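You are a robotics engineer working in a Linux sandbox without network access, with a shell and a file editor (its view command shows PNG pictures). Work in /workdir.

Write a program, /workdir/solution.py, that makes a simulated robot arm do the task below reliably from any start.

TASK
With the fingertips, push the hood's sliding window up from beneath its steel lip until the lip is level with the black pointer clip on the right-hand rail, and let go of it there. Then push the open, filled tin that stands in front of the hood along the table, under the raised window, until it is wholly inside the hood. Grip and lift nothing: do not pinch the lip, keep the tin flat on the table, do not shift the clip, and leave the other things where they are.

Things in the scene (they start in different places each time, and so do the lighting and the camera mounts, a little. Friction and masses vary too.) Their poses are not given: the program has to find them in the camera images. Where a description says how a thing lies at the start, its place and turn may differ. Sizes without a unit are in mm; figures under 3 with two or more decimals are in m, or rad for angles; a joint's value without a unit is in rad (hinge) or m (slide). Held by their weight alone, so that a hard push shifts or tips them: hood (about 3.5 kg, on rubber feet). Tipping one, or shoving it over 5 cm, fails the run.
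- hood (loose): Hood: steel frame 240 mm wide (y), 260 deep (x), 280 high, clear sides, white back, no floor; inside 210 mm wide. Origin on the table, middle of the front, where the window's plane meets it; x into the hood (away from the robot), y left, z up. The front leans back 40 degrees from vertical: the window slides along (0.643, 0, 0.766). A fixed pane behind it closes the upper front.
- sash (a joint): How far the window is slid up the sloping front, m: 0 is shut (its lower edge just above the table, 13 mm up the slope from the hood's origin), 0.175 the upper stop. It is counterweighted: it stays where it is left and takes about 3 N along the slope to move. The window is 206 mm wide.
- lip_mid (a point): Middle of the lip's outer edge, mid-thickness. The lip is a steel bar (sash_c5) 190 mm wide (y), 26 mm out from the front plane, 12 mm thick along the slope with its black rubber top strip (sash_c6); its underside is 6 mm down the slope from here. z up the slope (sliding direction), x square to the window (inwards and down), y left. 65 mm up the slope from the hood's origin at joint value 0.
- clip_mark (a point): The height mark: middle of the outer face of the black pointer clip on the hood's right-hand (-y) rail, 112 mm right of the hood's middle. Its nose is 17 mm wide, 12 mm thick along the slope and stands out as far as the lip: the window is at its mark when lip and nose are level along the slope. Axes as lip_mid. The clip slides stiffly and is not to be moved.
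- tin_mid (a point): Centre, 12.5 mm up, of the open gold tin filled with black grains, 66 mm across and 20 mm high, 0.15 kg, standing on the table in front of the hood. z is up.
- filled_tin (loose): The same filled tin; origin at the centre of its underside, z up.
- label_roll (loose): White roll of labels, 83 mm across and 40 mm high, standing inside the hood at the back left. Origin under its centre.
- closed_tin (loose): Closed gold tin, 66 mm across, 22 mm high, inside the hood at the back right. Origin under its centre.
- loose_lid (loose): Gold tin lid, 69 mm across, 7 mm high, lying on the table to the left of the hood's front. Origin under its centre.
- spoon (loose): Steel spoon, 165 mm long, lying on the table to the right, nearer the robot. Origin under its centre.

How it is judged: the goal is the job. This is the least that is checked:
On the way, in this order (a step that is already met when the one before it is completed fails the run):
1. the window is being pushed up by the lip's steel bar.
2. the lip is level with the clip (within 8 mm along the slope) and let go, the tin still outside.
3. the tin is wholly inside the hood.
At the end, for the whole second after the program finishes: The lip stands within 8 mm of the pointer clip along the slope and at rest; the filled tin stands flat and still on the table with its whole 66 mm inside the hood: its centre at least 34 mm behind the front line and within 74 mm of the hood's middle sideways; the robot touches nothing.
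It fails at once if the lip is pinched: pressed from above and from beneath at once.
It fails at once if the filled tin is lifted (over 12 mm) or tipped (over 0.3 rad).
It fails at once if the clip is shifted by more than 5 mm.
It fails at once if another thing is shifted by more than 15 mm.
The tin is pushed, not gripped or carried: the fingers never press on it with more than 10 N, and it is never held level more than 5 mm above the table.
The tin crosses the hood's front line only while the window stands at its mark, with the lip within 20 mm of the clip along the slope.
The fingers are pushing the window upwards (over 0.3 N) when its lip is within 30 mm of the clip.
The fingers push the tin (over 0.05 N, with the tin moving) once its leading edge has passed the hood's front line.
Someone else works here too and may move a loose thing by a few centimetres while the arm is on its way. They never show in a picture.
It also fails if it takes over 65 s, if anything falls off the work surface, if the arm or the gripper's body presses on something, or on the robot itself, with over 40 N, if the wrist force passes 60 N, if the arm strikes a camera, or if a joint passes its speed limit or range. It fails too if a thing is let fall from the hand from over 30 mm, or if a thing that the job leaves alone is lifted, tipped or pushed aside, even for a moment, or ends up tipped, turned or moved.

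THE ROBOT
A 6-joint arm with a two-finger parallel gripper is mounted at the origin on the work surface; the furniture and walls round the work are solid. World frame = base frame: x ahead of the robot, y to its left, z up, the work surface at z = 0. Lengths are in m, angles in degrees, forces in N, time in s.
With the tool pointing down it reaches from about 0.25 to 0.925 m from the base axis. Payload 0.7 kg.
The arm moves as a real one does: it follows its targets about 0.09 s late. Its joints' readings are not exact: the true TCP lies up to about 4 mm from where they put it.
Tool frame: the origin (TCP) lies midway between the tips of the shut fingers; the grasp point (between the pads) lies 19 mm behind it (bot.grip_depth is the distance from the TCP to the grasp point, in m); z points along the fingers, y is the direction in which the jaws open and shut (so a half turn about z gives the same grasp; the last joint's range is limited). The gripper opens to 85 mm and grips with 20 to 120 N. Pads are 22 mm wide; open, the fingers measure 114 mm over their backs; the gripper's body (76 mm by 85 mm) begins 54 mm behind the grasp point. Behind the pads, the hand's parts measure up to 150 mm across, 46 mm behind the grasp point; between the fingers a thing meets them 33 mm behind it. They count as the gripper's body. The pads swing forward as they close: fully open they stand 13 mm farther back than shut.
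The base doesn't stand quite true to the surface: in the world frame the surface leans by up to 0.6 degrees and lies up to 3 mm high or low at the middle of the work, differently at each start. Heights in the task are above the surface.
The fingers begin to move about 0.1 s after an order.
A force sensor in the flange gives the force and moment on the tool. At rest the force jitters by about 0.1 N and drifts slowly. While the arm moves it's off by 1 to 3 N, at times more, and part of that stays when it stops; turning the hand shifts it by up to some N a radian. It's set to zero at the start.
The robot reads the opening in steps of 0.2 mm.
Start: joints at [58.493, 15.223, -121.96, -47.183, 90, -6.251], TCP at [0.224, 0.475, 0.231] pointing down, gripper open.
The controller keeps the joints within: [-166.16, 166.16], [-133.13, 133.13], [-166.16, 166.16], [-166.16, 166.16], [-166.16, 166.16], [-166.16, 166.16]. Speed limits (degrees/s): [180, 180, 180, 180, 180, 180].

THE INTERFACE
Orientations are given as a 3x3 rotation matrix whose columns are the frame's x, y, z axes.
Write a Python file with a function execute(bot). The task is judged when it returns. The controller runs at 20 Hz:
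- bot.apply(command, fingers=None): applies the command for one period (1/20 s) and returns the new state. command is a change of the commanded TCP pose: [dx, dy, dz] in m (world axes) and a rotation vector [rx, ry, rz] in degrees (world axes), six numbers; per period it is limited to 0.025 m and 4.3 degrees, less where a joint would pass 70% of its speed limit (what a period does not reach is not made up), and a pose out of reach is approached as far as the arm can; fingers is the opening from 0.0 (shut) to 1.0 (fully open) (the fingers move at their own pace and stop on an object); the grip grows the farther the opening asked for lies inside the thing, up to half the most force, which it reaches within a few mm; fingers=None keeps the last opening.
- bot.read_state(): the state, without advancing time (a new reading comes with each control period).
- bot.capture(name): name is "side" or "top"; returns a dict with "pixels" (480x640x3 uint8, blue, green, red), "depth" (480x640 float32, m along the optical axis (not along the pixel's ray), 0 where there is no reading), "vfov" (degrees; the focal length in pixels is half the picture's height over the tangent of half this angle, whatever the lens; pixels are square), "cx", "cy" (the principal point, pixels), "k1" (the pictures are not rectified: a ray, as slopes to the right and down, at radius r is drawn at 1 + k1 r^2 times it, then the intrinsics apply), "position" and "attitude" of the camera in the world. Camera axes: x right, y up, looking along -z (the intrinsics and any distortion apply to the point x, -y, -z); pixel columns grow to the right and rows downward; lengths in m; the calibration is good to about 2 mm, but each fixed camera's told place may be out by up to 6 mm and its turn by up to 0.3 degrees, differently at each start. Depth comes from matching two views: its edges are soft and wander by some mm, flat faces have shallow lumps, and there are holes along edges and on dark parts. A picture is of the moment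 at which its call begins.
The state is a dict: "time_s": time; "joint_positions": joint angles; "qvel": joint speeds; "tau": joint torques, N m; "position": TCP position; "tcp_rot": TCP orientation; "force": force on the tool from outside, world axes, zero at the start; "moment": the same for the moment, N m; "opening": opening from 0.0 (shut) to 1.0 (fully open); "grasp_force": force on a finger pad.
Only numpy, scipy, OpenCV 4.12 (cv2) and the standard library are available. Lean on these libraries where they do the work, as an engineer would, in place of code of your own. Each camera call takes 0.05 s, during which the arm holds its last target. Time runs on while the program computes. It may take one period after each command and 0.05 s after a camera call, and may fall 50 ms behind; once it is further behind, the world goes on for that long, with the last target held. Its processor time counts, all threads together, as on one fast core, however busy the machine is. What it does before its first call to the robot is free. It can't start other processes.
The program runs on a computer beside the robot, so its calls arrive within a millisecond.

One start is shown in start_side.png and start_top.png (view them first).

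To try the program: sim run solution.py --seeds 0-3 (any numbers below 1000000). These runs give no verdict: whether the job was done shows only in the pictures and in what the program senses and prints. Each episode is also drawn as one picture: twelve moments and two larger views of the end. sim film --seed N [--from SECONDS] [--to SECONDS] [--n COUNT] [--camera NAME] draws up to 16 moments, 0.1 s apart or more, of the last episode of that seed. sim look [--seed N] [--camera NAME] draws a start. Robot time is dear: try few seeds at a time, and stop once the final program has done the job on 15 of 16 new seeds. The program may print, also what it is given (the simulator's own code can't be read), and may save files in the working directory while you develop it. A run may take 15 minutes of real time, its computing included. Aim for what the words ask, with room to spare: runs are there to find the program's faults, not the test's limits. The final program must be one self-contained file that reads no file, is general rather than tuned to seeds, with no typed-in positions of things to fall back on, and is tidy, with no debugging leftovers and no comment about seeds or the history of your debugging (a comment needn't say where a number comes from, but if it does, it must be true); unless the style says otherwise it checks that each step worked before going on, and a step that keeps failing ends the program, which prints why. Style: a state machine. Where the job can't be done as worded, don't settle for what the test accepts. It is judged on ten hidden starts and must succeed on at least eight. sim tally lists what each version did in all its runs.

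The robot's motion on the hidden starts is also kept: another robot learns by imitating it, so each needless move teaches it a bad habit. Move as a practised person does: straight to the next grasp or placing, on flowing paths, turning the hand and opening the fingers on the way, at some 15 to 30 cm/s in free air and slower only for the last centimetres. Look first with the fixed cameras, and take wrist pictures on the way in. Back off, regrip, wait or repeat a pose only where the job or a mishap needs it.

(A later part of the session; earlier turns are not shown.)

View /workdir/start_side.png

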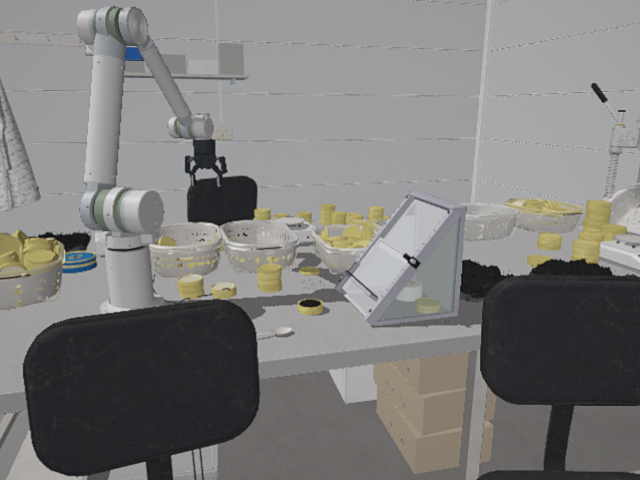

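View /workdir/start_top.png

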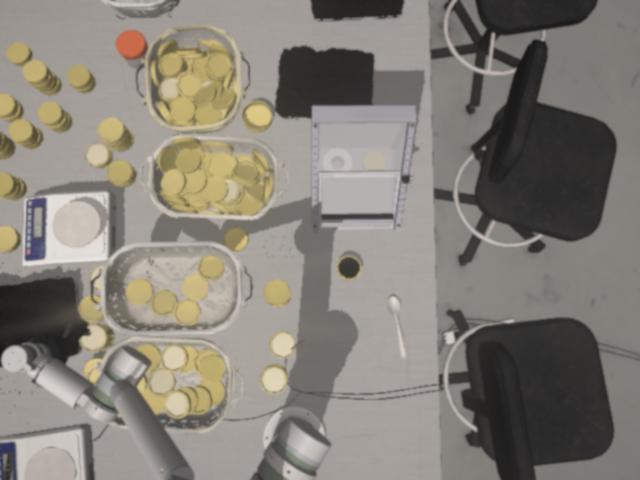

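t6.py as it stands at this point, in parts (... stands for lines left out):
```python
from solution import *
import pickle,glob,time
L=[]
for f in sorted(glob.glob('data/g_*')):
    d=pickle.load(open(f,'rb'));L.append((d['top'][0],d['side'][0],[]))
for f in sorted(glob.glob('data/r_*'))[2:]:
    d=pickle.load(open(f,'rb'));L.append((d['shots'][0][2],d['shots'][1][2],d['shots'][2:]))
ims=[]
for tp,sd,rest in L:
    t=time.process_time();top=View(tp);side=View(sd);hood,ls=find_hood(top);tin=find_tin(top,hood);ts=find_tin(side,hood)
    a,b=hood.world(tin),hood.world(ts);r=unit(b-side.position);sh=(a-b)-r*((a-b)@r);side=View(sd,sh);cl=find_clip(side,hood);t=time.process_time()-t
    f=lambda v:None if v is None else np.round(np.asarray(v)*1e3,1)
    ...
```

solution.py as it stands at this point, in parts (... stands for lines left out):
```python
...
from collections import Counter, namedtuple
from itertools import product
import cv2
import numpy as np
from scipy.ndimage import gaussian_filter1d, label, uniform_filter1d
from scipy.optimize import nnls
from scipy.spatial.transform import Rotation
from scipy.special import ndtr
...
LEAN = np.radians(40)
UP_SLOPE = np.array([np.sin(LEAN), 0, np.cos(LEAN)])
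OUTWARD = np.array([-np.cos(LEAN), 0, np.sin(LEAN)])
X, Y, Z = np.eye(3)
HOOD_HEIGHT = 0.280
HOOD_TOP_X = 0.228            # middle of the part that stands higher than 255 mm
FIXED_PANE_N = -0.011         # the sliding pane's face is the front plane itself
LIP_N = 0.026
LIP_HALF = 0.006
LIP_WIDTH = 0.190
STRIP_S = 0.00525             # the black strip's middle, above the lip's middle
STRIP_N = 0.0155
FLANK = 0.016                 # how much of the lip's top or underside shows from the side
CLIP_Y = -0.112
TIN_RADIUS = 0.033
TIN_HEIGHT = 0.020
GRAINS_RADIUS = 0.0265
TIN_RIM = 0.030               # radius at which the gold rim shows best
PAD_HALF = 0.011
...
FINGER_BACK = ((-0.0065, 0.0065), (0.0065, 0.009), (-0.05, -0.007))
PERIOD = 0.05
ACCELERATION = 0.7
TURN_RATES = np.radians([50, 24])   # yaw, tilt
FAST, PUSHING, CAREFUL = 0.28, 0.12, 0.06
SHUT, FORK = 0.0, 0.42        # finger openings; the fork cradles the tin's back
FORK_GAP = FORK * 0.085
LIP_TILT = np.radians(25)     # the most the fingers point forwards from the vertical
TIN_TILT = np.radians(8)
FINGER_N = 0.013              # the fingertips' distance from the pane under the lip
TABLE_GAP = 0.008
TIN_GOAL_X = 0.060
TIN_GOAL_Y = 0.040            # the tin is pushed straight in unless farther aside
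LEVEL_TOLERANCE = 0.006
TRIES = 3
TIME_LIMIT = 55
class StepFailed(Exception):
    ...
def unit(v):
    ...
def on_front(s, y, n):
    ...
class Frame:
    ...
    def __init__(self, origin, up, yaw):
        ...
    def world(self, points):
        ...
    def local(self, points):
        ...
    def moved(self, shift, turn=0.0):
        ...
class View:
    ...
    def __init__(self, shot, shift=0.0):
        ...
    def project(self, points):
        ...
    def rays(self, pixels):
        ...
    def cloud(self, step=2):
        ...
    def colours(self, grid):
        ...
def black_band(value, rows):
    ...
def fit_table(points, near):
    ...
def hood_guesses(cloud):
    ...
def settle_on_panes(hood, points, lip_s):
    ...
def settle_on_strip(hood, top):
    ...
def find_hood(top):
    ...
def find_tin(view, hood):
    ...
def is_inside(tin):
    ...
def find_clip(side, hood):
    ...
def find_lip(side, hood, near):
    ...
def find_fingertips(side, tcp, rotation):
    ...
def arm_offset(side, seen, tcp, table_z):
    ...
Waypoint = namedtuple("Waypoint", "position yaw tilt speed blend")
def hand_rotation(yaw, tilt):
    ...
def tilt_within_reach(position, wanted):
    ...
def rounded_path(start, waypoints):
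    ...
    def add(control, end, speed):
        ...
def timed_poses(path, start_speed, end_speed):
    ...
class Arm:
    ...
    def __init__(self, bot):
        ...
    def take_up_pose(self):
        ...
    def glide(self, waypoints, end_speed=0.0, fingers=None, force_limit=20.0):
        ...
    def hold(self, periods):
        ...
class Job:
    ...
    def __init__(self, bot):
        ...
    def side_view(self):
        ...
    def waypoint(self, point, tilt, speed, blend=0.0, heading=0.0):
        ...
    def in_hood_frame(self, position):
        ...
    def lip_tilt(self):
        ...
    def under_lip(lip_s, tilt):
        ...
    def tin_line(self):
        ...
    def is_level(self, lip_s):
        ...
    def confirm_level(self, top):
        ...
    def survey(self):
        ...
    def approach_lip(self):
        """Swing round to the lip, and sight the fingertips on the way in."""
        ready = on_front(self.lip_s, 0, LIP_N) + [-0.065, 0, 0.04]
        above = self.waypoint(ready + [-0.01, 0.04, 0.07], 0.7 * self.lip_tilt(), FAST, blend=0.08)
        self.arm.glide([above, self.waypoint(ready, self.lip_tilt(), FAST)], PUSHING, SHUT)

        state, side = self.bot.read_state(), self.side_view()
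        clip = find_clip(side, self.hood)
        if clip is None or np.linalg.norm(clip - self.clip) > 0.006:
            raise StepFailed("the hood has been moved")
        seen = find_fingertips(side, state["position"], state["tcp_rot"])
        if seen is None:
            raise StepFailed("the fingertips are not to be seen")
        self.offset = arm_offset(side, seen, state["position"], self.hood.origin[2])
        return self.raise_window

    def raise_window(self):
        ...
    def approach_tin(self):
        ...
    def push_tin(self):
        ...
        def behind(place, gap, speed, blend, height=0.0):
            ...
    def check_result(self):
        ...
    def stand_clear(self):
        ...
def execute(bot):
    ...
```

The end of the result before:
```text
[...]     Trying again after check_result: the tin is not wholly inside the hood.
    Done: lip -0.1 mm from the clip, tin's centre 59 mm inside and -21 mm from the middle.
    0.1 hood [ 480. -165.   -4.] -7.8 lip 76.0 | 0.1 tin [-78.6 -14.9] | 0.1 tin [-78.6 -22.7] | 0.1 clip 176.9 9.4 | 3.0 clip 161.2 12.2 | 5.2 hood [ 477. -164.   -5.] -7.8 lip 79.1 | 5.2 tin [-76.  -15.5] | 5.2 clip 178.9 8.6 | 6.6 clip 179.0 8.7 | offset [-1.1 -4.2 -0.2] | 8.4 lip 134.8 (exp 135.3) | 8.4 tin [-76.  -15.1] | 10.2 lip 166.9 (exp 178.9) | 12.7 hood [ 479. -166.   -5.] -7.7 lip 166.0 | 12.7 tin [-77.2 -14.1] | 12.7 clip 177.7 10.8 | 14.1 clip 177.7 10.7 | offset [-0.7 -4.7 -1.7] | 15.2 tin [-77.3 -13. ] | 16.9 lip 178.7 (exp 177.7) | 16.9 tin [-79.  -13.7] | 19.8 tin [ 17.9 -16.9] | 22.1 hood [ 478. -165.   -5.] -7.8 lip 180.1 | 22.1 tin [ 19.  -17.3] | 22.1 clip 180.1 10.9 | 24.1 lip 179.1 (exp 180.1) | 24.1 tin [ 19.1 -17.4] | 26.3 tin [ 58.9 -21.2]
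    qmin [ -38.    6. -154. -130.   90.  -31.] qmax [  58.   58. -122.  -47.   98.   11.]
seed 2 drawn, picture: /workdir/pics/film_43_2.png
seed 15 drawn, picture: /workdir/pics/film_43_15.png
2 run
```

```bash
cd /workdir; sed -i 's/np.linalg.norm(clip - self.clip) > 0.006/np.linalg.norm(clip - self.clip) > 0.004/' solution.py; cat solution.py > close.py; cat >> close.py <<'E'


_e=execute
def execute(bot):
    ims=[];n=[0]
    class B:
        read_state=staticmethod(bot.read_state);capture=staticmethod(bot.capture)
        def apply(s,c,f=None):
            x=bot.apply(c,f);n[0]+=1
            if x['position'][2]<.06 and n[0]%4==0:
                v=View(bot.capture('side'));u,w=v.project(x['position']).astype(int)
                ims.append(cv2.resize(v.pixels[w-35:w+20,u-25:u+45],None,fx=5,fy=5,interpolation=cv2.INTER_CUBIC))
            return x
    _e(B());ims+=[ims[0]*0]*(-len(ims)%5)
    cv2.imwrite('a.png',np.vstack([np.hstack(ims[i:i+5]) for i in range(0,len(ims),5)]))
E
sim run close.py --seeds 8; cat solution.py
```

View /workdir/a.png

```text
seed 8: ran (12.15 s)
  peaks (forces smoothed over 0.04 s; joint_speed as a share of its limit): {'wrist_N': 5.03, 'joint_speed': 0.34}
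  printed:
    Done: lip -0.4 mm from the clip, tin's centre 56 mm inside and -17 mm from the middle.
seed 8 drawn, picture: /workdir/pics/film_44_8.png
1 run
"""Raise the hood's window to the pointer clip, then push the filled tin in under it.

The scene is measured in the top camera's frame. The side camera is tied to that frame
by the tin, and the arm by a sighting of its fingertips. Lengths in m, angles in rad.
"""
from collections import Counter, namedtuple
from itertools import product

import cv2
import numpy as np
from scipy.ndimage import gaussian_filter1d, label, uniform_filter1d
from scipy.optimize import nnls
from scipy.spatial.transform import Rotation
from scipy.special import ndtr

cv2.setNumThreads(1)

# Hood frame: x into the hood, y left, z up. On the sloping front, s runs along
# UP_SLOPE from the hood's origin and n along OUTWARD from the front plane.
LEAN = np.radians(40)
UP_SLOPE = np.array([np.sin(LEAN), 0, np.cos(LEAN)])
OUTWARD = np.array([-np.cos(LEAN), 0, np.sin(LEAN)])
X, Y, Z = np.eye(3)
HOOD_HEIGHT = 0.280
HOOD_TOP_X = 0.228            # middle of the part that stands higher than 255 mm
FIXED_PANE_N = -0.011         # the sliding pane's face is the front plane itself
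LIP_N = 0.026
LIP_HALF = 0.006
LIP_WIDTH = 0.190
STRIP_S = 0.00525             # the black strip's middle, above the lip's middle
STRIP_N = 0.0155
FLANK = 0.016                 # how much of the lip's top or underside shows from the side
CLIP_Y = -0.112
TIN_RADIUS = 0.033
TIN_HEIGHT = 0.020
GRAINS_RADIUS = 0.0265
TIN_RIM = 0.030               # radius at which the gold rim shows best
PAD_HALF = 0.011
# The black back of a shut fingertip, as ranges along the tool's x, y and z.
FINGER_BACK = ((-0.0065, 0.0065), (0.0065, 0.009), (-0.05, -0.007))

PERIOD = 0.05
ACCELERATION = 0.7
TURN_RATES = np.radians([50, 24])   # yaw, tilt
FAST, PUSHING, CAREFUL = 0.28, 0.12, 0.06
SHUT, FORK = 0.0, 0.42        # finger openings; the fork cradles the tin's back
FORK_GAP = FORK * 0.085

LIP_TILT = np.radians(25)     # the most the fingers point forwards from the vertical
TIN_TILT = np.radians(8)
FINGER_N = 0.013              # the fingertips' distance from the pane under the lip
TABLE_GAP = 0.008
TIN_GOAL_X = 0.060
TIN_GOAL_Y = 0.040            # the tin is pushed straight in unless farther aside
LEVEL_TOLERANCE = 0.006
TRIES = 3
TIME_LIMIT = 55


class StepFailed(Exception):
    """A step did not work; the message says why."""


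def unit(v):
    return v / np.linalg.norm(v)


def on_front(s, y, n):
    """Hood-frame points from coordinates on the sloping front."""
    s, y, n = (np.asarray(a)[..., None] for a in (s, y, n))
    return s * UP_SLOPE + y * Y + n * OUTWARD


class Frame:
    """A frame standing on the table."""

    def __init__(self, origin, up, yaw):
        side = unit(np.cross(up, [np.cos(yaw), np.sin(yaw), 0]))
        self.origin, self.up, self.yaw = origin, up, yaw
        self.axes = np.column_stack([np.cross(side, up), side, up])

    def world(self, points):
        return np.asarray(points) @ self.axes.T + self.origin

    def local(self, points):
        return (points - self.origin) @ self.axes

    def moved(self, shift, turn=0.0):
        return Frame(self.world(shift), self.up, self.yaw + turn)


class View:
    """One picture with its camera model; `shift` corrects the camera's told place."""

    def __init__(self, shot, shift=0.0):
        self.pixels, self.depth, self.k1 = shot["pixels"], shot["depth"], shot["k1"]
        self.focal = len(self.depth) / 2 / np.tan(np.radians(shot["vfov"]) / 2)
        self.centre = np.array([shot["cx"], shot["cy"]])
        self.position = np.asarray(shot["position"]) + shift
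        self.axes = np.asarray(shot["attitude"]) * [1, -1, -1]

    def project(self, points):
        seen = (points - self.position) @ self.axes
        slopes = seen[..., :2] / seen[..., 2:]
        stretch = 1 + self.k1 * (slopes ** 2).sum(-1, keepdims=True)
        return self.centre + self.focal * slopes * stretch

    def rays(self, pixels):
        """World directions through pixels, scaled to unit depth."""
        slopes = (pixels - self.centre) / self.focal
        slopes = slopes / (1 + self.k1 * (slopes ** 2).sum(-1, keepdims=True))
        return slopes @ self.axes[:, :2].T + self.axes[:, 2]

    def cloud(self, step=2):
        """World points of every step-th pixel; those without depth lie at the camera."""
        rows, cols = np.mgrid[:self.depth.shape[0]:step, :self.depth.shape[1]:step]
        rays = self.rays(np.stack([cols, rows], -1))
        return self.position + rays * self.depth[::step, ::step, None]

    def colours(self, grid):
        """The picture resampled at a grid of world points."""
        where = self.project(grid).astype(np.float32)
        return cv2.remap(self.pixels, where, None, cv2.INTER_LINEAR).astype(np.float32)


# ---------------------------------------------------------------- perception

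def black_band(value, rows):
    """Blackness (0 to 1) of the strongest dark band under `rows` thick, or None.

    Glare can turn black parts grey, so the band is measured against its own shade and
    against what lies above and below it.
    """
    ground = cv2.morphologyEx(value, cv2.MORPH_CLOSE, np.ones((rows, 1), np.uint8))
    contrast = ground - value
    row = np.argmax(gaussian_filter1d(contrast.sum(1), rows / 6))
    shade = np.median(value[row, contrast[row] >= contrast[row].max() / 2])
    if shade > 0.8 * np.median(ground[row]):
        return None
    share = contrast / np.maximum(ground - shade, 0.25 * ground + 1)
    black = np.clip(2 * share - 0.5, 0, 1)
    black[np.abs(np.arange(len(value)) - row) > 0.6 * rows] = 0
    return black


def fit_table(points, near):
    """The table's frame under a point."""
    points = points[(np.abs(points[:, 2]) < 0.025)
                    & (np.linalg.norm(points[:, :2] - near[:2], axis=1) < 0.3)]
    terms = np.column_stack([points[:, :2] - near[:2], np.ones(len(points))])
    plane = np.array([0, 0, np.median(points[:, 2])])
    for band in (0.008, 0.005, 0.004):
        flat = np.abs(terms @ plane - points[:, 2]) < band
        plane = np.linalg.lstsq(terms[flat], points[flat, 2], rcond=None)[0]
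    return np.array([*near[:2], plane[2]]), unit(np.array([-plane[0], -plane[1], 1]))


def hood_guesses(cloud):
    """Rough hood frames, one for each flat top of the hood's height and size."""
    labels, count = label(np.abs(cloud[..., 2] - HOOD_HEIGHT) < 0.025)
    for i in np.flatnonzero(np.bincount(labels.ravel())[1:] > 150) + 1:
        middle, sides, angle = cv2.minAreaRect(cloud[labels == i][:, :2].astype(np.float32))
        if 0.20 < max(sides) < 0.27 and min(sides) < 0.10:
            yaw = np.radians((angle + 90 * (sides[0] > sides[1]) + 90) % 180 - 90)
            front = np.array(middle) - HOOD_TOP_X * np.array([np.cos(yaw), np.sin(yaw)])
            yield Frame(*fit_table(cloud.reshape(-1, 3), front), yaw)


def settle_on_panes(hood, points, lip_s):
    """Slide the frame along its x until the two panes lie where the depth puts them."""
    local = hood.local(points)
    s, n = local @ UP_SLOPE, local @ OUTWARD
    front = (np.abs(local[:, 1]) < 0.085) & (np.abs(n) < 0.03)
    sliding = front & (s > lip_s + 0.03) & (s < min(lip_s + 0.11, 0.31))
    fixed = front & (s > lip_s + 0.15) & (s < 0.31)
    misfit = np.concatenate([n[sliding], n[fixed] - FIXED_PANE_N])
    if len(misfit) < 100:
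        return None
    return hood.moved(X * np.median(misfit) / OUTWARD[0])


def settle_on_strip(hood, top):
    """Turn and centre the frame on the lip's black strip; also gives the lip's s."""
    cell = 0.0015
    s, y = np.mgrid[0.03:0.27:cell, -0.13:0.13:cell]
    black = black_band(top.colours(hood.world(on_front(s, y, STRIP_N))).max(-1), 21)
    if black is None:
        return None
    thickness = black.sum(0)
    usual = np.median(thickness)
    if usual < 4:
        return None
    cover = uniform_filter1d(np.minimum(thickness, usual), round(LIP_WIDTH / cell), mode="constant")
    ends = y[0, np.argmax(cover)] + np.array([-0.5, 0.5]) * LIP_WIDTH
    inner = (np.abs(thickness - usual) < usual / 4) & (y[0] > ends[0]) & (y[0] < ends[1])
    across, middles = y[0, inner], (black * s).sum(0)[inner] / thickness[inner]
    if len(across) * cell < 0.7 * LIP_WIDTH:
        return None
    slope, level = np.polyfit(across, middles, 1)
    # The strip is level: followed to its own height, the rays show how it is turned.
    seen = on_front(level + slope * ends, ends, STRIP_N)
    eye = hood.local(top.position)
    seen = eye + (seen - eye) * ((seen[:, 2].mean() - eye[2]) / (seen[:, 2:] - eye[2]))
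    along, middle = seen[1] - seen[0], seen.mean(0)
    turned = hood.moved(Y * middle[1], np.arctan2(-along[0], along[1]))
    centred = turned.moved(Y * turned.local(hood.world(middle))[1])
    return centred, middle @ UP_SLOPE - STRIP_S


def find_hood(top):
    """The hood's frame and the lip's s from the top view, or None."""
    cloud = top.cloud()
    for hood in hood_guesses(cloud):
        points = cloud[np.linalg.norm(cloud - hood.origin, axis=-1) < 0.35]
        for _ in range(3):
            found = settle_on_strip(hood, top)
            hood = found and settle_on_panes(found[0], points, found[1])
            if hood is None:
                break
        else:
            return hood, found[1]
    return None


def find_tin(view, hood):
    """Hood-frame centre of the filled tin's top (a dark disc in a gold rim), or None."""
    cell, half = 0.002, 17
    x, y = np.mgrid[-0.25:0.15:cell, -0.19:0.19:cell]
    grid = np.stack([x, y, np.full_like(x, TIN_HEIGHT)], -1)
    colours = view.colours(hood.world(grid))
    value = colours[..., 1:].mean(-1)
    yellow = value - colours[..., 0]
    radius = np.hypot(*np.mgrid[-half:half + 1, -half:half + 1]) * cell
    template = ndtr((radius - GRAINS_RADIUS) / cell).astype(np.float32)
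    rim, grains = np.abs(radius - TIN_RIM) < cell, radius < GRAINS_RADIUS - 2 * cell
    match = cv2.matchTemplate(value, template, cv2.TM_CCOEFF_NORMED)
    peaks = np.argwhere((match > 0.7) & (match == cv2.dilate(match, np.ones((9, 9), np.uint8))))
    for row, col in sorted(peaks[:200], key=lambda peak: -match[tuple(peak)]):
        patch = np.s_[row:row + 2 * half + 1, col:col + 2 * half + 1]
        golden = yellow[patch][rim].mean() > yellow[patch][grains].mean() + 6
        if golden and value[patch][grains].mean() < 0.85 * value[patch][rim].mean():
            centres = grid[half:-half, half:-half]
            near = np.linalg.norm(centres - centres[row, col], axis=-1) < 0.01
            return np.average(centres[near], 0, np.maximum(match[near] - match[row, col] + 0.08, 0))
    return None


def is_inside(tin):
    return tin[0] > TIN_RADIUS + 0.01 and abs(tin[1]) < 0.068


def find_clip(side, hood):
    """Hood-frame centre of the clip as the side view shows it, or None."""
    s, n = np.mgrid[0.10:0.28:0.001, -0.04:0.04:0.001]
    grid = on_front(s, CLIP_Y, n)
    value = side.colours(hood.world(grid)).max(-1)
    value = cv2.morphologyEx(value, cv2.MORPH_OPEN, np.ones((1, 23), np.uint8))  # hides its knob
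    black = black_band(value, 29)
    if black is None:
        return None
    black = cv2.morphologyEx(black, cv2.MORPH_OPEN, np.ones((7, 15), np.uint8))
    if not 400 < black.sum() < 1300:
        return None
    return np.average(grid.reshape(-1, 3), 0, black.ravel())


def find_lip(side, hood, near):
    """The lip's s in the side view, looked for within 20 mm of `near`, or None.

    Along the slope the picture shows bands: pane, the bar's underside, its outer face,
    the black strip, pane. The strip is black or, with glare, dark grey; the other shades
    are fitted for each trial place.
    """
    s, y = np.mgrid[near - 0.032:near + 0.032:0.0005, -0.07:-0.04:0.001]
    value = side.colours(hood.world(on_front(s, y, LIP_N))).max(-1).mean(1)
    value = value / np.median(value)
    eye = hood.local(side.position) - on_front(near, y.mean(), LIP_N)
    flank = FLANK * (eye @ UP_SLOPE) / (eye @ OUTWARD)
    edges = [-np.inf, -LIP_HALF + min(flank, -0.001), -LIP_HALF,
             2 * STRIP_S - LIP_HALF, LIP_HALF + max(flank, 0), np.inf]
    trials = near + np.arange(-0.02, 0.02, 0.0005)
    misfits = []
    for trial in trials:
        bands = np.diff(ndtr((trial + np.array(edges) - s[:, :1]) / 0.0018))[:, [0, 1, 2, 4]]
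        misfits.append(min(nnls(bands, value - shade)[1] for shade in (0.15, 0.4)))
    best = np.argmin(misfits)
    return trials[best] if misfits[best] < 0.7 * np.median(misfits) else None


def find_fingertips(side, tcp, rotation):
    """A world point on the side camera's ray to the shut fingertips, or None."""
    cell, reach = 0.0005, 0.025
    window = np.array([[-0.018, -0.035], [0.018, 0.005]])
    plane, normal = rotation[:, [0, 2]], rotation[:, 1]
    u, w = np.mgrid[window[0, 0] - reach:window[1, 0] + reach:cell,
                    window[0, 1] - reach:window[1, 1] + reach:cell]
    value = side.colours(tcp + np.stack([u, w], -1) @ plane.T).max(-1)
    darkest = np.percentile(value, 2)
    black = np.clip(1 - (value - darkest) / (0.65 * (np.median(value) - darkest)), 0, 1)

    ray = tcp - side.position
    nearer = [1, -np.sign(ray @ normal), 1]
    corners = np.array(list(product(*FINGER_BACK))) * nearer @ rotation.T
    outline = (corners - np.outer(corners @ normal, ray / (ray @ normal))) @ plane
    outline = np.round((outline - window[0]) / cell).astype(np.int32)[:, [1, 0]]
    template = np.zeros(np.round((window[1] - window[0]) / cell).astype(int), np.float32)
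    cv2.fillConvexPoly(template, cv2.convexHull(outline.copy()), 1.0)
    template = cv2.GaussianBlur(template, None, 3)

    match = cv2.matchTemplate(black.astype(np.float32), template, cv2.TM_SQDIFF)
    misfit, _, best, _ = cv2.minMaxLoc(match)
    if misfit > 0.5 * (template ** 2).sum():
        return None
    return tcp + plane @ (np.array(best[::-1]) * cell - reach)


def arm_offset(side, seen, tcp, table_z):
    """Shift from camera to arm coordinates, given the fingertips seen and as read.

    The sighting leaves the shift along its ray open; that part is chosen to fit best
    with the top camera's told place and the table's nominal height.
    """
    ray = unit(seen - side.position)
    weights = 1 / np.array([0.005, 0.005, 0.003]) ** 2
    misfit = tcp - seen + table_z * Z
    along = (weights * ray) @ misfit / ((weights * ray) @ ray)
    return tcp - seen - along * ray


# -------------------------------------------------------------------- motion

# yaw: heading of the hand's front; tilt: fingers forwards of the vertical;
# speed: on the way to this point; blend: how early the corner at it is rounded.
Waypoint = namedtuple("Waypoint", "position yaw tilt speed blend")


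def hand_rotation(yaw, tilt):
    return Rotation.from_euler("ZYX", [yaw, -tilt, np.pi])


def tilt_within_reach(position, wanted):
    """Near the base the elbow and wrist fold up, unless the hand leans away from it."""
    most = np.interp(np.hypot(*position[:2]), [0.30, 0.42, 0.54], np.radians([-20, 10, 26]))
    return min(wanted, most)


def rounded_path(start, waypoints):
    """Dense (x, y, z, yaw, tilt, speed limit) samples with the corners rounded."""
    knots = [start] + [np.array([*w.position, w.yaw, w.tilt]) for w in waypoints]
    lengths = np.linalg.norm(np.diff(knots, axis=0)[:, :3], axis=1) + 1e-9
    pieces, at = [[np.append(start, waypoints[0].speed)]], start

    def add(control, end, speed):
        span = np.linalg.norm((control - at)[:3]) + np.linalg.norm((end - control)[:3])
        u = np.linspace(0, 1, int(span / 0.001) + 3)[1:, None]
        curve = (1 - u) ** 2 * at + 2 * u * (1 - u) * control + u ** 2 * end
        pieces.append(np.column_stack([curve, np.full(len(u), speed)]))
        return end

    for i, waypoint in enumerate(waypoints[:-1]):
        before, corner, after = knots[i:i + 3]
        cut = min(waypoint.blend, 0.45 * lengths[i], 0.45 * lengths[i + 1])
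        enter = corner + (before - corner) * cut / lengths[i]
        at = add((at + enter) / 2, enter, waypoint.speed)
        at = add(corner, corner + (after - corner) * cut / lengths[i + 1],
                 min(waypoint.speed, waypoints[i + 1].speed) if cut < 0.03 else waypoint.speed)
    add((at + knots[-1]) / 2, knots[-1], waypoints[-1].speed)
    return np.vstack(pieces)


def timed_poses(path, start_speed, end_speed):
    """One pose per period along a path, within the speed and acceleration limits."""
    steps = np.diff(path, axis=0)
    lengths = np.linalg.norm(steps[:, :3], axis=1) + 1e-9
    turning = np.abs(steps[:, 3:5] / TURN_RATES).max(1) / lengths
    bending = np.linalg.norm(np.diff(steps[:, :3] / lengths[:, None], axis=0), axis=1) / lengths[1:]
    limit = np.minimum(path[1:-1, 5], np.sqrt(ACCELERATION / (bending + 1e-9)))
    limit = np.minimum(limit, 1 / (turning[1:] + 1e-9))
    squared = np.concatenate([[start_speed], limit, [end_speed]]) ** 2
    gain = 2 * ACCELERATION * np.concatenate([[0], np.cumsum(lengths)])
    squared = np.minimum.accumulate(squared - gain) + gain
    squared = np.minimum.accumulate((squared + gain)[::-1])[::-1] - gain
    speed = np.sqrt(np.maximum(squared, 0))
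    times = np.concatenate([[0], np.cumsum(2 * lengths / (speed[1:] + speed[:-1] + 1e-9))])
    ticks = np.linspace(0, times[-1], max(1, round(times[-1] / PERIOD)) + 1)[1:]
    return np.column_stack([np.interp(ticks, times, column) for column in path.T[:5]])


class Arm:
    """Keeps the commanded pose and glides it along waypoints."""

    def __init__(self, bot):
        self.bot = bot
        self.take_up_pose()

    def take_up_pose(self):
        state = self.bot.read_state()
        self.rotation = Rotation.from_matrix(state["tcp_rot"])
        yaw, pitch, _ = self.rotation.as_euler("ZYX")
        self.pose = np.array([*state["position"], yaw, -pitch])
        self.speed = 0.0

    def glide(self, waypoints, end_speed=0.0, fingers=None, force_limit=20.0):
        """Pass through the waypoints; stops and fails if the force changes too much."""
        resting = force = self.bot.read_state()["force"]
        for pose in timed_poses(rounded_path(self.pose, waypoints), self.speed, end_speed):
            rotation = hand_rotation(*pose[3:])
            turn = (rotation * self.rotation.inv()).as_rotvec(degrees=True)
            state = self.bot.apply(np.concatenate([pose[:3] - self.pose[:3], turn]), fingers)
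            self.pose, self.rotation = pose, rotation
            force = (force + state["force"]) / 2
            if np.linalg.norm(force - resting) > force_limit:
                self.speed = 0.0
                raise StepFailed("the hand met something hard")
        self.speed = end_speed
        if np.linalg.norm(state["position"] - self.pose[:3]) > 0.02 + 0.2 * end_speed:
            raise StepFailed("the arm did not follow its path")

    def hold(self, periods):
        for _ in range(periods):
            self.bot.apply(np.zeros(6))
        self.speed = 0.0


# ------------------------------------------------------------- state machine

class Job:
    """Each state is a method that returns the next state, or None when all is done."""

    def __init__(self, bot):
        self.bot, self.arm = bot, Arm(bot)
        self.hood = self.tin = self.clip = self.lip_s = None
        self.side_shift = None          # ties the side camera to the top camera
        self.offset = np.zeros(3)       # from camera to arm coordinates

    def side_view(self):
        return View(self.bot.capture("side"), self.side_shift)

    def waypoint(self, point, tilt, speed, blend=0.0, heading=0.0):
        position = self.hood.world(point) + self.offset
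        return Waypoint(position, self.hood.yaw + heading,
                        tilt_within_reach(position, tilt), speed, blend)

    def in_hood_frame(self, position):
        return self.hood.local(position - self.offset)

    def lip_tilt(self):
        """The tilt kept throughout the push: the most the arm allows at its start."""
        return tilt_within_reach(self.hood.world(on_front(self.lip_s - 0.03, 0, LIP_N)), LIP_TILT)

    @staticmethod
    def under_lip(lip_s, tilt):
        """TCP place at which the fingers' front meets the underside of a lip at lip_s."""
        corner_s = lip_s - LIP_HALF - (LIP_N - FINGER_N) * np.tan(np.pi / 2 - LEAN - tilt)
        return on_front(corner_s, 0, FINGER_N) - PAD_HALF * np.array([np.cos(tilt), 0, np.sin(tilt)])

    def tin_line(self):
        """The tin's place on the table, its goal, and the push's direction and heading."""
        start = self.tin * [1, 1, 0]
        goal = np.array([TIN_GOAL_X, np.clip(start[1], -TIN_GOAL_Y, TIN_GOAL_Y), 0])
        heading = np.clip(np.arctan2(goal[1] - start[1], goal[0] - start[0]), -0.5, 0.5)
        ahead = np.array([np.cos(heading), np.sin(heading), 0])
        return start, start + ahead * (goal[0] - start[0]) / ahead[0], ahead, heading

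    def is_level(self, lip_s):
        return lip_s is not None and abs(lip_s - self.clip @ UP_SLOPE) < LEVEL_TOLERANCE

    def confirm_level(self, top):
        """Fail unless the top view shows the lip level; gives the hood's frame and the error."""
        hood, lip_s = settle_on_strip(self.hood, top) or (None, None)
        if not self.is_level(lip_s):
            raise StepFailed("the lip is not seen level with the clip")
        return hood, lip_s - self.clip @ UP_SLOPE

    def survey(self):
        """Find the hood, lip, clip and tin, and choose the step that is due."""
        top, side_shot = View(self.bot.capture("top")), self.bot.capture("side")
        found = find_hood(top)
        if found is None:
            raise StepFailed("the hood and its lip are not to be seen")
        self.hood, self.lip_s = found
        self.tin = find_tin(top, self.hood)
        if self.tin is None:
            raise StepFailed("the filled tin is not to be seen from above")
        if self.side_shift is None:
            side = View(side_shot)
            tin = find_tin(side, self.hood)
            if tin is None:
                raise StepFailed("the filled tin is not to be seen from the side")
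            gap = self.hood.world(self.tin) - self.hood.world(tin)
            ray = unit(self.hood.world(tin) - side.position)
            self.side_shift = gap - (gap @ ray) * ray
        self.clip = find_clip(View(side_shot, self.side_shift), self.hood)
        if self.clip is None:
            raise StepFailed("the clip is not to be seen")
        error = self.lip_s - self.clip @ UP_SLOPE
        if error > LEVEL_TOLERANCE:
            raise StepFailed("the lip stands above the clip")
        if error < -LEVEL_TOLERANCE / 2:
            return self.approach_lip
        return self.check_result if is_inside(self.tin) else self.approach_tin

    def approach_lip(self):
        """Swing round to the lip, and sight the fingertips on the way in."""
        ready = on_front(self.lip_s, 0, LIP_N) + [-0.065, 0, 0.04]
        above = self.waypoint(ready + [-0.01, 0.04, 0.07], 0.7 * self.lip_tilt(), FAST, blend=0.08)
        self.arm.glide([above, self.waypoint(ready, self.lip_tilt(), FAST)], PUSHING, SHUT)

        state, side = self.bot.read_state(), self.side_view()
        clip = find_clip(side, self.hood)
        if clip is None or np.linalg.norm(clip - self.clip) > 0.004:
            raise StepFailed("the hood has been moved")
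        seen = find_fingertips(side, state["position"], state["tcp_rot"])
        if seen is None:
            raise StepFailed("the fingertips are not to be seen")
        self.offset = arm_offset(side, seen, state["position"], self.hood.origin[2])
        return self.raise_window

    def raise_window(self):
        """Hook under the lip and push it up; a look on the way sets the last stretch."""
        tilt, clip_s = self.lip_tilt(), self.clip @ UP_SLOPE
        look_s = max(clip_s - 0.02, self.lip_s)
        hook = self.under_lip(self.lip_s - 0.014, tilt)
        path = [self.waypoint(hook + [-0.014, 0, 0.018], tilt, 0.16, blend=0.02),
                self.waypoint(hook, tilt, CAREFUL, blend=0.008)]
        if look_s > self.lip_s + 0.01:
            path.append(self.waypoint(self.under_lip(self.lip_s + 0.005, tilt), tilt, CAREFUL, 0.002))
        path.append(self.waypoint(self.under_lip(look_s, tilt), tilt, PUSHING))
        self.arm.glide(path, CAREFUL, force_limit=12.0)

        state, side = self.bot.read_state(), self.side_view()
        tcp = self.in_hood_frame(state["position"])
        expected = look_s + (tcp - self.under_lip(look_s, tilt)) @ UP_SLOPE
        lip_s = find_lip(side, self.hood, expected) if expected > self.lip_s else None
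        # Without a credible sighting the geometry stands; the next state checks the result.
        correction = expected - lip_s if lip_s and abs(expected - lip_s) < 0.008 else 0.0
        tin = find_tin(side, self.hood)
        self.tin = self.tin if tin is None else tin
        self.arm.glide([self.waypoint(self.under_lip(clip_s + correction, tilt), tilt, CAREFUL)],
                       force_limit=12.0)
        self.arm.hold(2)
        return self.approach_tin

    def approach_tin(self):
        """Let go of the lip, swing back over the tin, and look at both on the way."""
        start, _, ahead, heading = self.tin_line()
        hover = start - 0.045 * ahead + 0.06 * Z
        here = self.in_hood_frame(self.arm.pose[:3])
        away = here - [0.04, 0, 0.005]
        self.arm.glide([self.waypoint(away, self.arm.pose[4], FAST, blend=0.03),
                        self.waypoint(hover + [0.025, 0, 0.035], TIN_TILT, FAST, 0.04, heading),
                        self.waypoint(hover, TIN_TILT, FAST, heading=heading)], 0.1, FORK)

        side = self.side_view()
        if not self.is_level(find_lip(side, self.hood, self.clip @ UP_SLOPE)):
            self.confirm_level(View(self.bot.capture("top")))
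        tin = find_tin(side, self.hood)
        if tin is None:
            raise StepFailed("the filled tin is not to be seen from the side")
        self.tin = tin
        return self.push_tin

    def push_tin(self):
        """Come down behind the tin, push it in with both fingertips, and draw back."""
        start, goal, ahead, heading = self.tin_line()
        cradle = PAD_HALF + np.sqrt(TIN_RADIUS ** 2 - (FORK_GAP / 2) ** 2)

        def behind(place, gap, speed, blend, height=0.0):
            point = place - (cradle + gap) * ahead
            tilt = tilt_within_reach(self.hood.world(point), TIN_TILT)
            point[2] = TABLE_GAP + PAD_HALF * abs(np.sin(tilt)) + height
            return self.waypoint(point, tilt, speed, blend, heading)

        self.arm.glide([behind(start, 0.016, 0.15, 0.02, height=0.03),
                        behind(start, 0.016, 0.1, 0.009),
                        behind(start, -0.005, CAREFUL, 0.002),
                        behind(goal, 0.0, PUSHING, 0.0)], fingers=FORK, force_limit=8.0)
        self.arm.hold(1)
        self.arm.glide([behind(goal, 0.035, 0.2, 0.02, height=0.005),
                        behind(goal, 0.075, FAST, 0.0, height=0.06)])
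        return self.check_result

    def check_result(self):
        """See from above that the lip is at its mark and the tin inside."""
        top = View(self.bot.capture("top"))
        hood, error = self.confirm_level(top)
        tin = find_tin(top, hood)
        if tin is None:
            raise StepFailed("the filled tin is not to be seen from above")
        if not is_inside(tin):
            raise StepFailed("the tin is not wholly inside the hood")
        print(f"Done: lip {error * 1000:+.1f} mm from the clip, tin's centre "
              f"{tin[0] * 1000:.0f} mm inside and {tin[1] * 1000:+.0f} mm from the middle.")
        return None

    def stand_clear(self):
        """After a mishap: back away from the hood and out of the top camera's way."""
        if self.hood is not None and self.in_hood_frame(self.arm.pose[:3])[1] < 0.15:
            here = self.in_hood_frame(self.arm.pose[:3])
            back = here + [-0.035, 0, 0.015]
            high = np.array([min(back[0], -0.04), here[1], 0.2])
            self.arm.glide([self.waypoint(back, self.arm.pose[4], PUSHING, blend=0.015),
                            self.waypoint(high, 0.0, FAST, blend=0.06),
                            self.waypoint([-0.06, 0.22, 0.22], 0.0, FAST)], force_limit=35.0)
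        self.arm.hold(5)
        self.arm.take_up_pose()
        return self.survey


def execute(bot):
    job = Job(bot)
    state, failures = job.survey, Counter()
    while state is not None:
        try:
            state = state()
        except StepFailed as failure:
            name = state.__name__
            failures[name] += 1
            if failures[name] >= TRIES or bot.read_state()["time_s"] > TIME_LIMIT:
                print(f"Giving up in {name}: {failure}.")
                return
            print(f"Trying again after {name}: {failure}.")
            state = job.stand_clear
```

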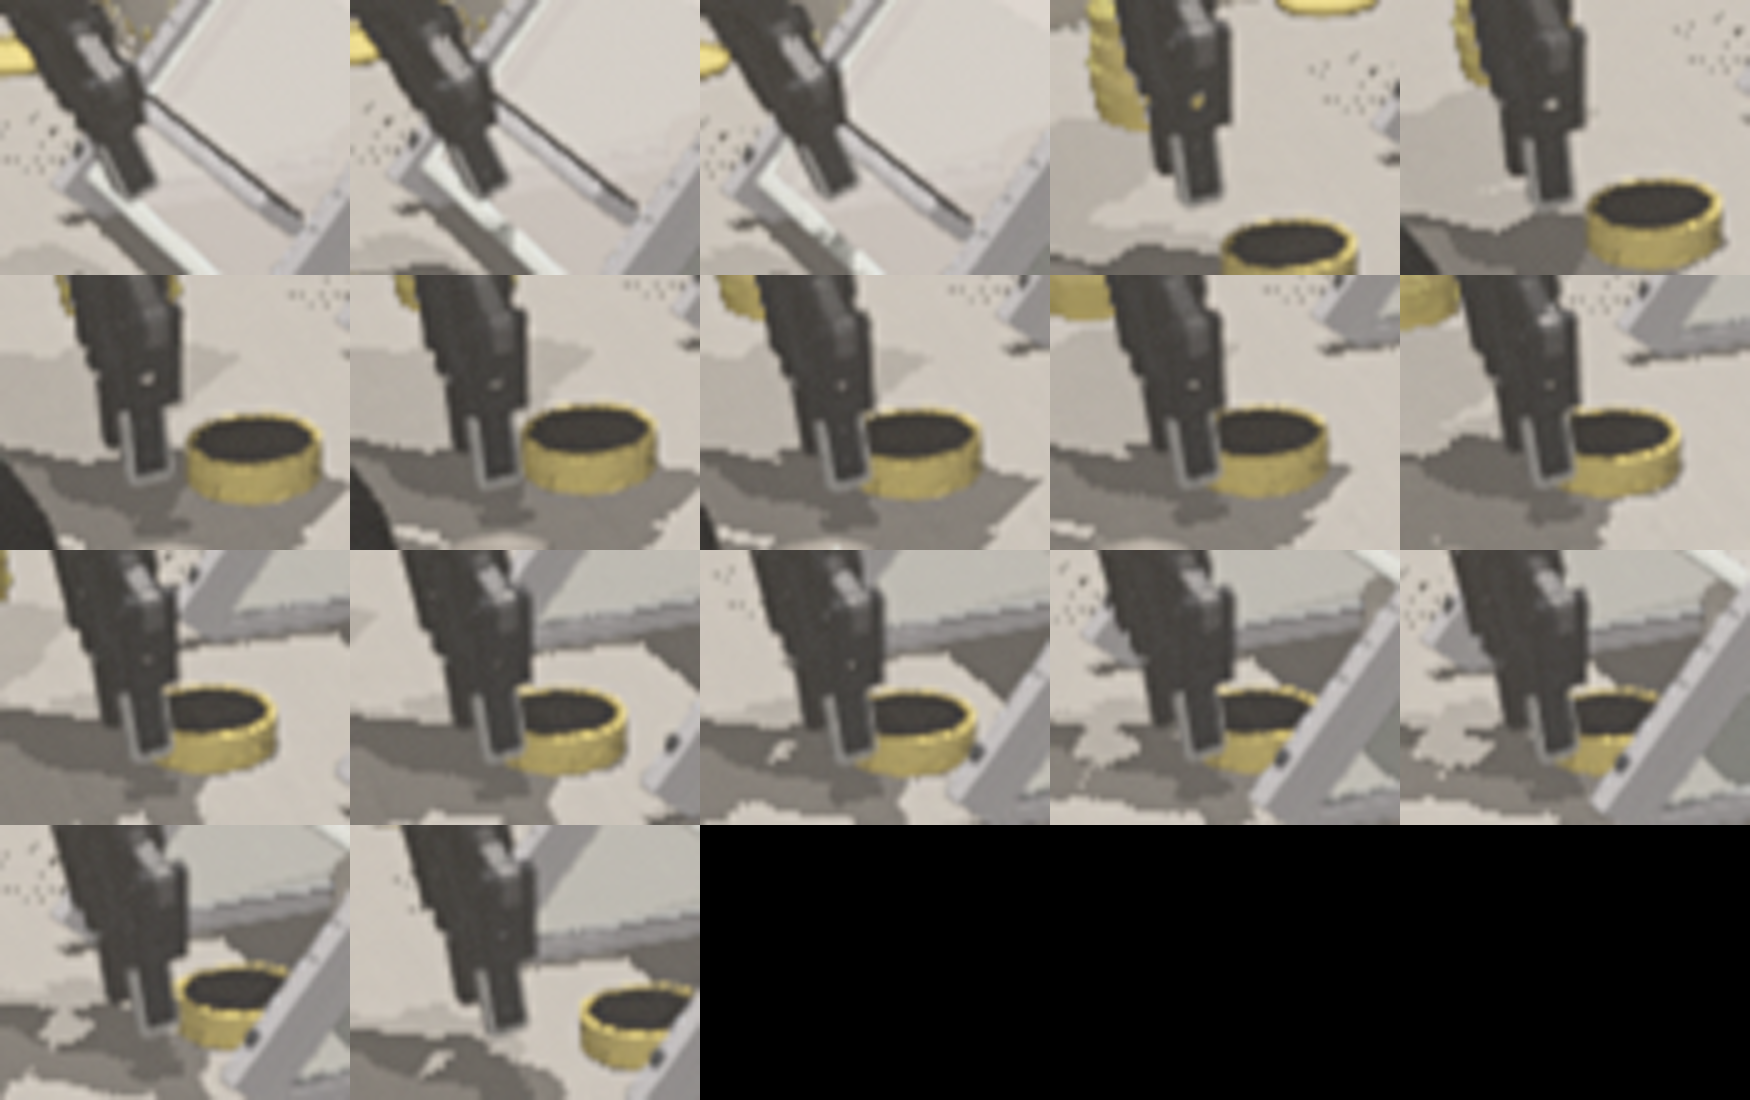

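```bash
cd /workdir; python - <<'E'
s=open('solution.py').read()
def rep(a,b):
    global s
    assert a in s,a
    s=s.replace(a,b)
rep('''"""The table's frame under a point."""''','''"""The table's point under `near`, and its normal."""''')
rep('''        return on_front(corner_s, 0, FINGER_N) - PAD_HALF * np.array([np.cos(tilt), 0, np.sin(tilt)])
''','''        front = np.array([np.cos(tilt), 0, np.sin(tilt)])
        return on_front(corner_s, 0, FINGER_N) - PAD_HALF * front
''')
rep('''            return np.average(centres[near], 0, np.maximum(match[near] - match[row, col] + 0.08, 0))
''','''            summit = np.maximum(match[near] - match[row, col] + 0.08, 0)
            return np.average(centres[near], 0, summit)
''')
rep('''    bending = np.linalg.norm(np.diff(steps[:, :3] / lengths[:, None], axis=0), axis=1) / lengths[1:]
''','''    directions = steps[:, :3] / lengths[:, None]
    bending = np.linalg.norm(np.diff(directions, axis=0), axis=1) / lengths[1:]
''')
rep('''            path.append(self.waypoint(self.under_lip(self.lip_s + 0.005, tilt), tilt, CAREFUL, 0.002))
''','''            touching = self.under_lip(self.lip_s + 0.005, tilt)
            path.append(self.waypoint(touching, tilt, CAREFUL, blend=0.002))
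''')
rep("STRIP_N = 0.0155\n","STRIP_N = 0.0155              # and out from the front plane\n")
rep("# the fingertips' distance from the pane under the lip","# the fingertips' distance from the pane, under the lip")
rep("TABLE_GAP = 0.008\n","TABLE_GAP = 0.008             # and from the table, behind the tin\n")
open('solution.py','w').write(s)
m=s.replace("            centres = grid[half","            print('M',round(float(match[row,col]),2),round(float(yellow[patch][rim].mean()-yellow[patch][grains].mean())),round(float(value[patch][grains].mean()/value[patch][rim].mean()),2))\n            centres = grid[half").replace("    if not 400 <","    print('C',int(black.sum()))\n    if not 400 <")
open('solm.py','w').write(m)
t=open('t6.py').read().replace('from solution','from solm').replace("sorted(glob.glob('data/r_*'))[2:]","sorted(glob.glob('data/r_*'))[2:-2]");open('t9.py','w').write(t)
E
python t9.py > m.txt; grep ^M m.txt | sort -k2 -n | head -4;  grep ^M m.txt | sort -k3 -n | head -3; grep ^M m.txt | sort -k4 -n | tail -2; grep ^C m.txt | sort -k2 -n | sed -n '1p;$p'
```

```text
M 0.83 17 0.72
M 0.89 28 0.33
M 0.89 30 0.4
M 0.89 36 0.2
M 0.83 17 0.72
M 0.94 23 0.43
M 0.97 24 0.41
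M 0.94 25 0.68
M 0.83 17 0.72
C 689
C 896
```

```bash
cd /workdir; sim run solution.py --seeds 100-107 | grep -v printed
```

```text
seed 100: ran (11.0 s)
  peaks (forces smoothed over 0.04 s; joint_speed as a share of its limit): {'wrist_N': 4.33, 'joint_speed': 0.33}
    Done: lip +3.0 mm from the clip, tin's centre 58 mm inside and +29 mm from the middle.
seed 101: ran (11.4 s)
  peaks (forces smoothed over 0.04 s; joint_speed as a share of its limit): {'wrist_N': 3.92, 'joint_speed': 0.41}
    Done: lip +0.0 mm from the clip, tin's centre 59 mm inside and -17 mm from the middle.
seed 102: ran (11.05 s)
  peaks (forces smoothed over 0.04 s; joint_speed as a share of its limit): {'wrist_N': 4.23, 'joint_speed': 0.41}
    Done: lip -0.0 mm from the clip, tin's centre 61 mm inside and +5 mm from the middle.
seed 103: ran (11.2 s)
  peaks (forces smoothed over 0.04 s; joint_speed as a share of its limit): {'wrist_N': 5.12, 'joint_speed': 0.33}
    Done: lip -1.4 mm from the clip, tin's centre 60 mm inside and +20 mm from the middle.
seed 104: ran (11.45 s)
  peaks (forces smoothed over 0.04 s; joint_speed as a share of its limit): {'wrist_N': 3.92, 'joint_speed': 0.41}
    Done: lip +0.7 mm from the clip, tin's centre 58 mm inside and -13 mm from the middle.
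seed 105: ran (11.15 s)
  peaks (forces smoothed over 0.04 s; joint_speed as a share of its limit): {'wrist_N': 4.67, 'joint_speed': 0.34}
    Done: lip +0.3 mm from the clip, tin's centre 61 mm inside and +11 mm from the middle.
seed 106: ran (11.2 s)
  peaks (forces smoothed over 0.04 s; joint_speed as a share of its limit): {'wrist_N': 3.91, 'joint_speed': 0.41}
    Done: lip -0.2 mm from the clip, tin's centre 59 mm inside and -38 mm from the middle.
seed 107: ran (11.0 s)
  peaks (forces smoothed over 0.04 s; joint_speed as a share of its limit): {'wrist_N': 4.03, 'joint_speed': 0.35}
    Done: lip +2.0 mm from the clip, tin's centre 58 mm inside and -12 mm from the middle.
seed 100 drawn, picture: /workdir/pics/film_52_100.png
seed 101 drawn, picture: /workdir/pics/film_52_101.png
seed 102 drawn, picture: /workdir/pics/film_52_102.png
seed 103 drawn, picture: /workdir/pics/film_52_103.png
seed 104 drawn, picture: /workdir/pics/film_52_104.png
seed 105 drawn, picture: /workdir/pics/film_52_105.png
seed 106 drawn, picture: /workdir/pics/film_52_106.png
seed 107 drawn, picture: /workdir/pics/film_52_107.png
8 run
```

```bash
cd /workdir; sim run solution.py --seeds 108-115 | grep -v 'printed\|drawn'; python - <<'E'
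import cv2,glob,numpy as np
ims=[]
for s in range(100,116):
    im=cv2.imread(sorted(glob.glob(f'pics/film_*_{s}.png'))[-1])
    c=np.hstack([im[755:955,250:420],im[810:1010,860:1050]]);c=cv2.resize(cv2.convertScaleAbs(c,alpha=1.3),None,fx=1.35,fy=1.35,interpolation=cv2.INTER_CUBIC)
    cv2.putText(c,str(s),(3,16),0,.6,(0,0,255),2);ims.append(c)
cv2.imwrite('a.png',np.vstack([np.hstack(ims[i:i+4]) for i in range(0,16,4)]))
E
sim tally
```

View /workdir/a.png

```text
seed 108: ran (11.35 s)
  peaks (forces smoothed over 0.04 s; joint_speed as a share of its limit): {'wrist_N': 4.04, 'joint_speed': 0.33}
    Done: lip +1.3 mm from the clip, tin's centre 58 mm inside and +34 mm from the middle.
seed 109: ran (11.25 s)
  peaks (forces smoothed over 0.04 s; joint_speed as a share of its limit): {'wrist_N': 3.95, 'joint_speed': 0.46}
    Done: lip +2.3 mm from the clip, tin's centre 58 mm inside and -10 mm from the middle.
seed 110: ran (11.7 s)
  peaks (forces smoothed over 0.04 s; joint_speed as a share of its limit): {'wrist_N': 3.98, 'joint_speed': 0.42}
    Done: lip +1.2 mm from the clip, tin's centre 59 mm inside and +15 mm from the middle.
seed 111: ran (10.95 s)
  peaks (forces smoothed over 0.04 s; joint_speed as a share of its limit): {'wrist_N': 5.01, 'joint_speed': 0.34}
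    Done: lip -0.8 mm from the clip, tin's centre 57 mm inside and +35 mm from the middle.
seed 112: ran (11.3 s)
  peaks (forces smoothed over 0.04 s; joint_speed as a share of its limit): {'wrist_N': 4.47, 'joint_speed': 0.34}
    Done: lip -1.0 mm from the clip, tin's centre 57 mm inside and -25 mm from the middle.
seed 113: ran (11.3 s)
  peaks (forces smoothed over 0.04 s; joint_speed as a share of its limit): {'wrist_N': 3.97, 'joint_speed': 0.44}
    Done: lip -1.9 mm from the clip, tin's centre 59 mm inside and +43 mm from the middle.
seed 114: ran (11.55 s)
  peaks (forces smoothed over 0.04 s; joint_speed as a share of its limit): {'wrist_N': 4.03, 'joint_speed': 0.39}
    Done: lip +2.5 mm from the clip, tin's centre 54 mm inside and -6 mm from the middle.
seed 115: ran (11.1 s)
  peaks (forces smoothed over 0.04 s; joint_speed as a share of its limit): {'wrist_N': 4.28, 'joint_speed': 0.38}
    Done: lip +0.2 mm from the clip, tin's centre 58 mm inside and -12 mm from the middle.
8 run
version 1, grab.py: 6 runs, on seeds 0-5; peak wrist force 0 N, highest fall 0 mm, largest shift of a thing to be left alone 0 mm
version 2, probe.py: 1 runs, on seeds 0; peak wrist force 1 N, highest fall 0 mm, largest shift of a thing to be left alone 0 mm
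version 3, dev.py: 2 runs, on seeds 0-1; peak wrist force 5 N, highest fall 0 mm, largest shift of a thing to be left alone 0 mm
version 4, dev.py: 6 runs, on seeds 0-5; peak wrist force 5 N, highest fall 0 mm, largest shift of a thing to be left alone 0 mm
version 5, touch.py: 4 runs, on seeds 0-1,3,5; peak wrist force 14 N, highest fall 0 mm, largest shift of a thing to be left alone 0 mm
version 6, touch.py: 4 runs, on seeds 6-9; peak wrist force 12 N, highest fall 0 mm, largest shift of a thing to be left alone 0 mm
version 7, dev.py: 8 runs, on seeds 10-17; peak wrist force 5 N, highest fall 0 mm, largest shift of a thing to be left alone 0 mm
version 8, grab.py: 5 runs, on seeds 6-8,10,15; peak wrist force 0 N, highest fall 0 mm, largest shift of a thing to be left alone 0 mm
version 9, dev.py: 5 runs, on seeds 6-8,10,15; peak wrist force 4 N, highest fall 0 mm, largest shift of a thing to be left alone 0 mm
version 10, inj.py: 2 runs, on seeds 2,15; peak wrist force 4 N, highest fall 0 mm, largest shift of a thing to be left alone 0 mm
version 11, close.py: 1 runs, on seeds 8; peak wrist force 5 N, highest fall 0 mm, largest shift of a thing to be left alone 0 mm
version 12, solution.py as it stands: 16 runs, on seeds 100-115; peak wrist force 5 N, highest fall 0 mm, largest shift of a thing to be left alone 0 mm
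```

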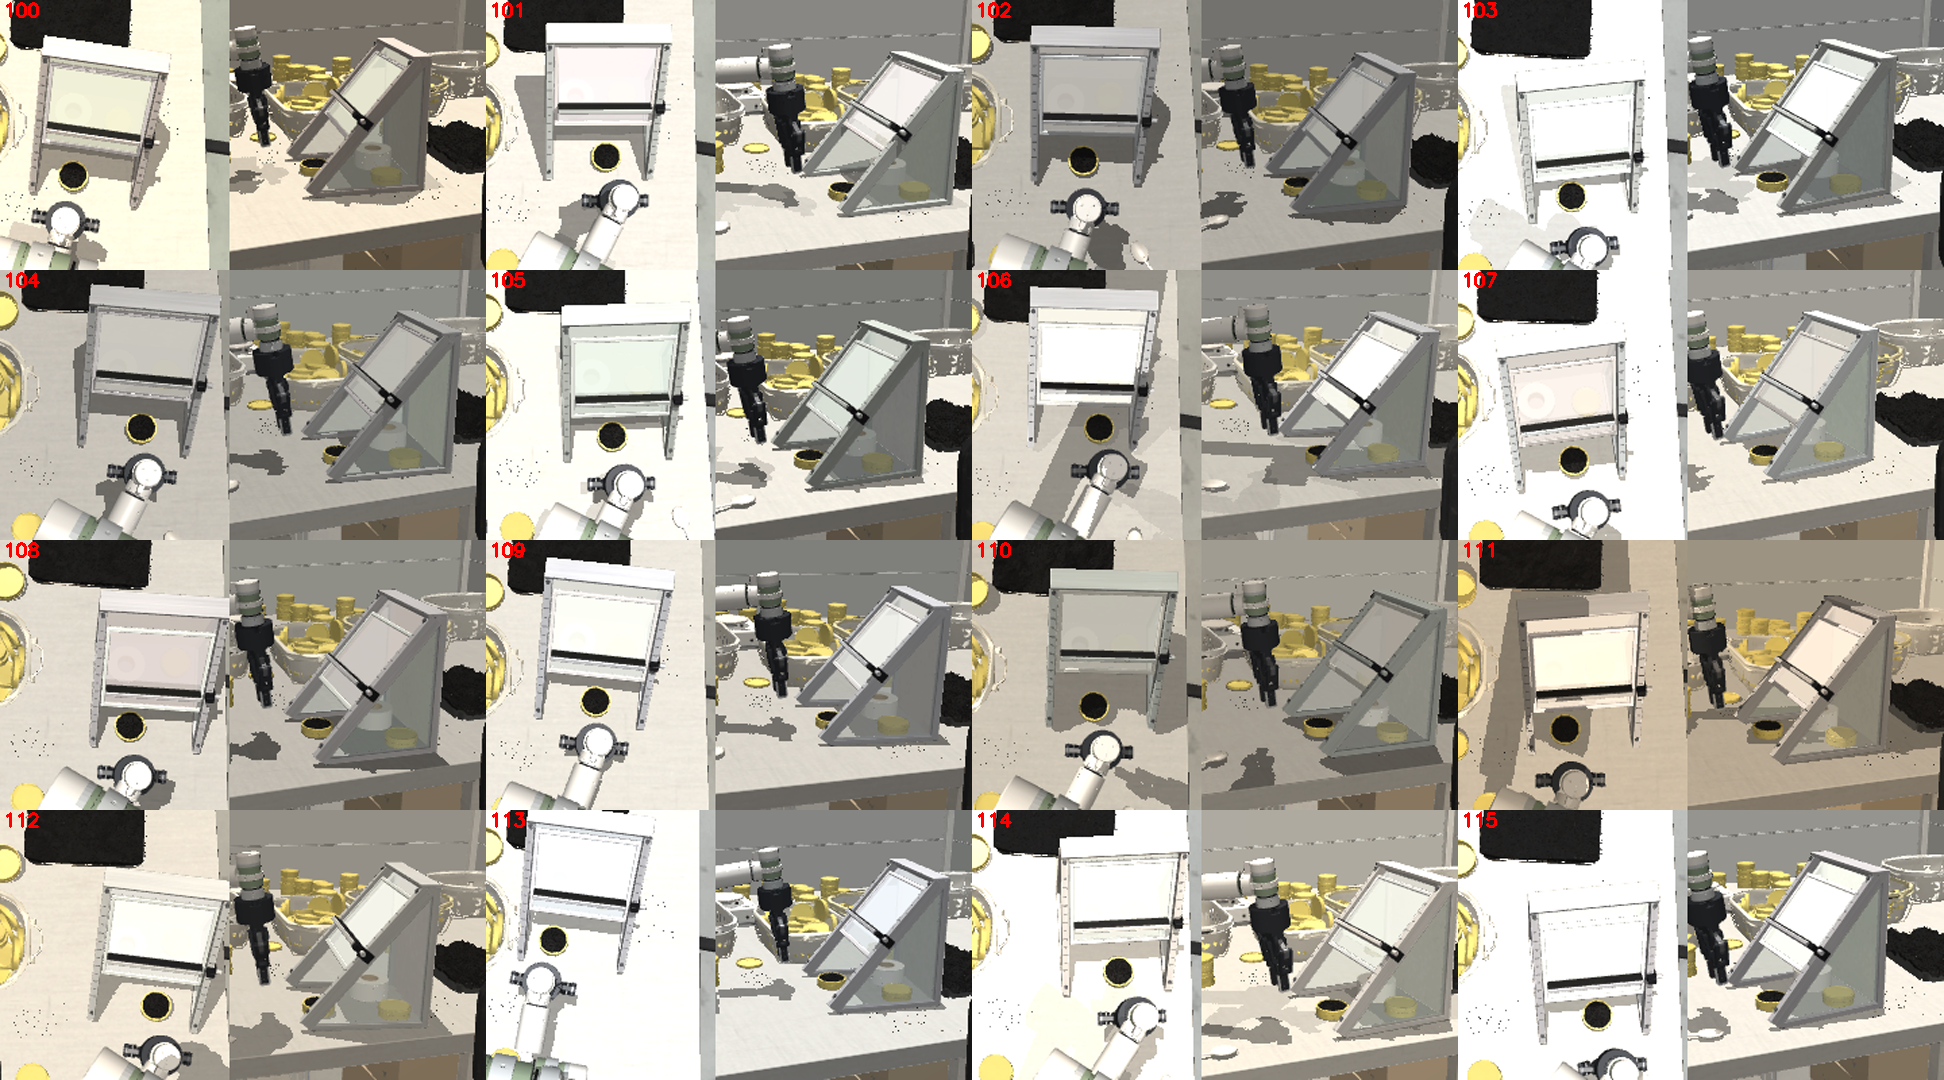

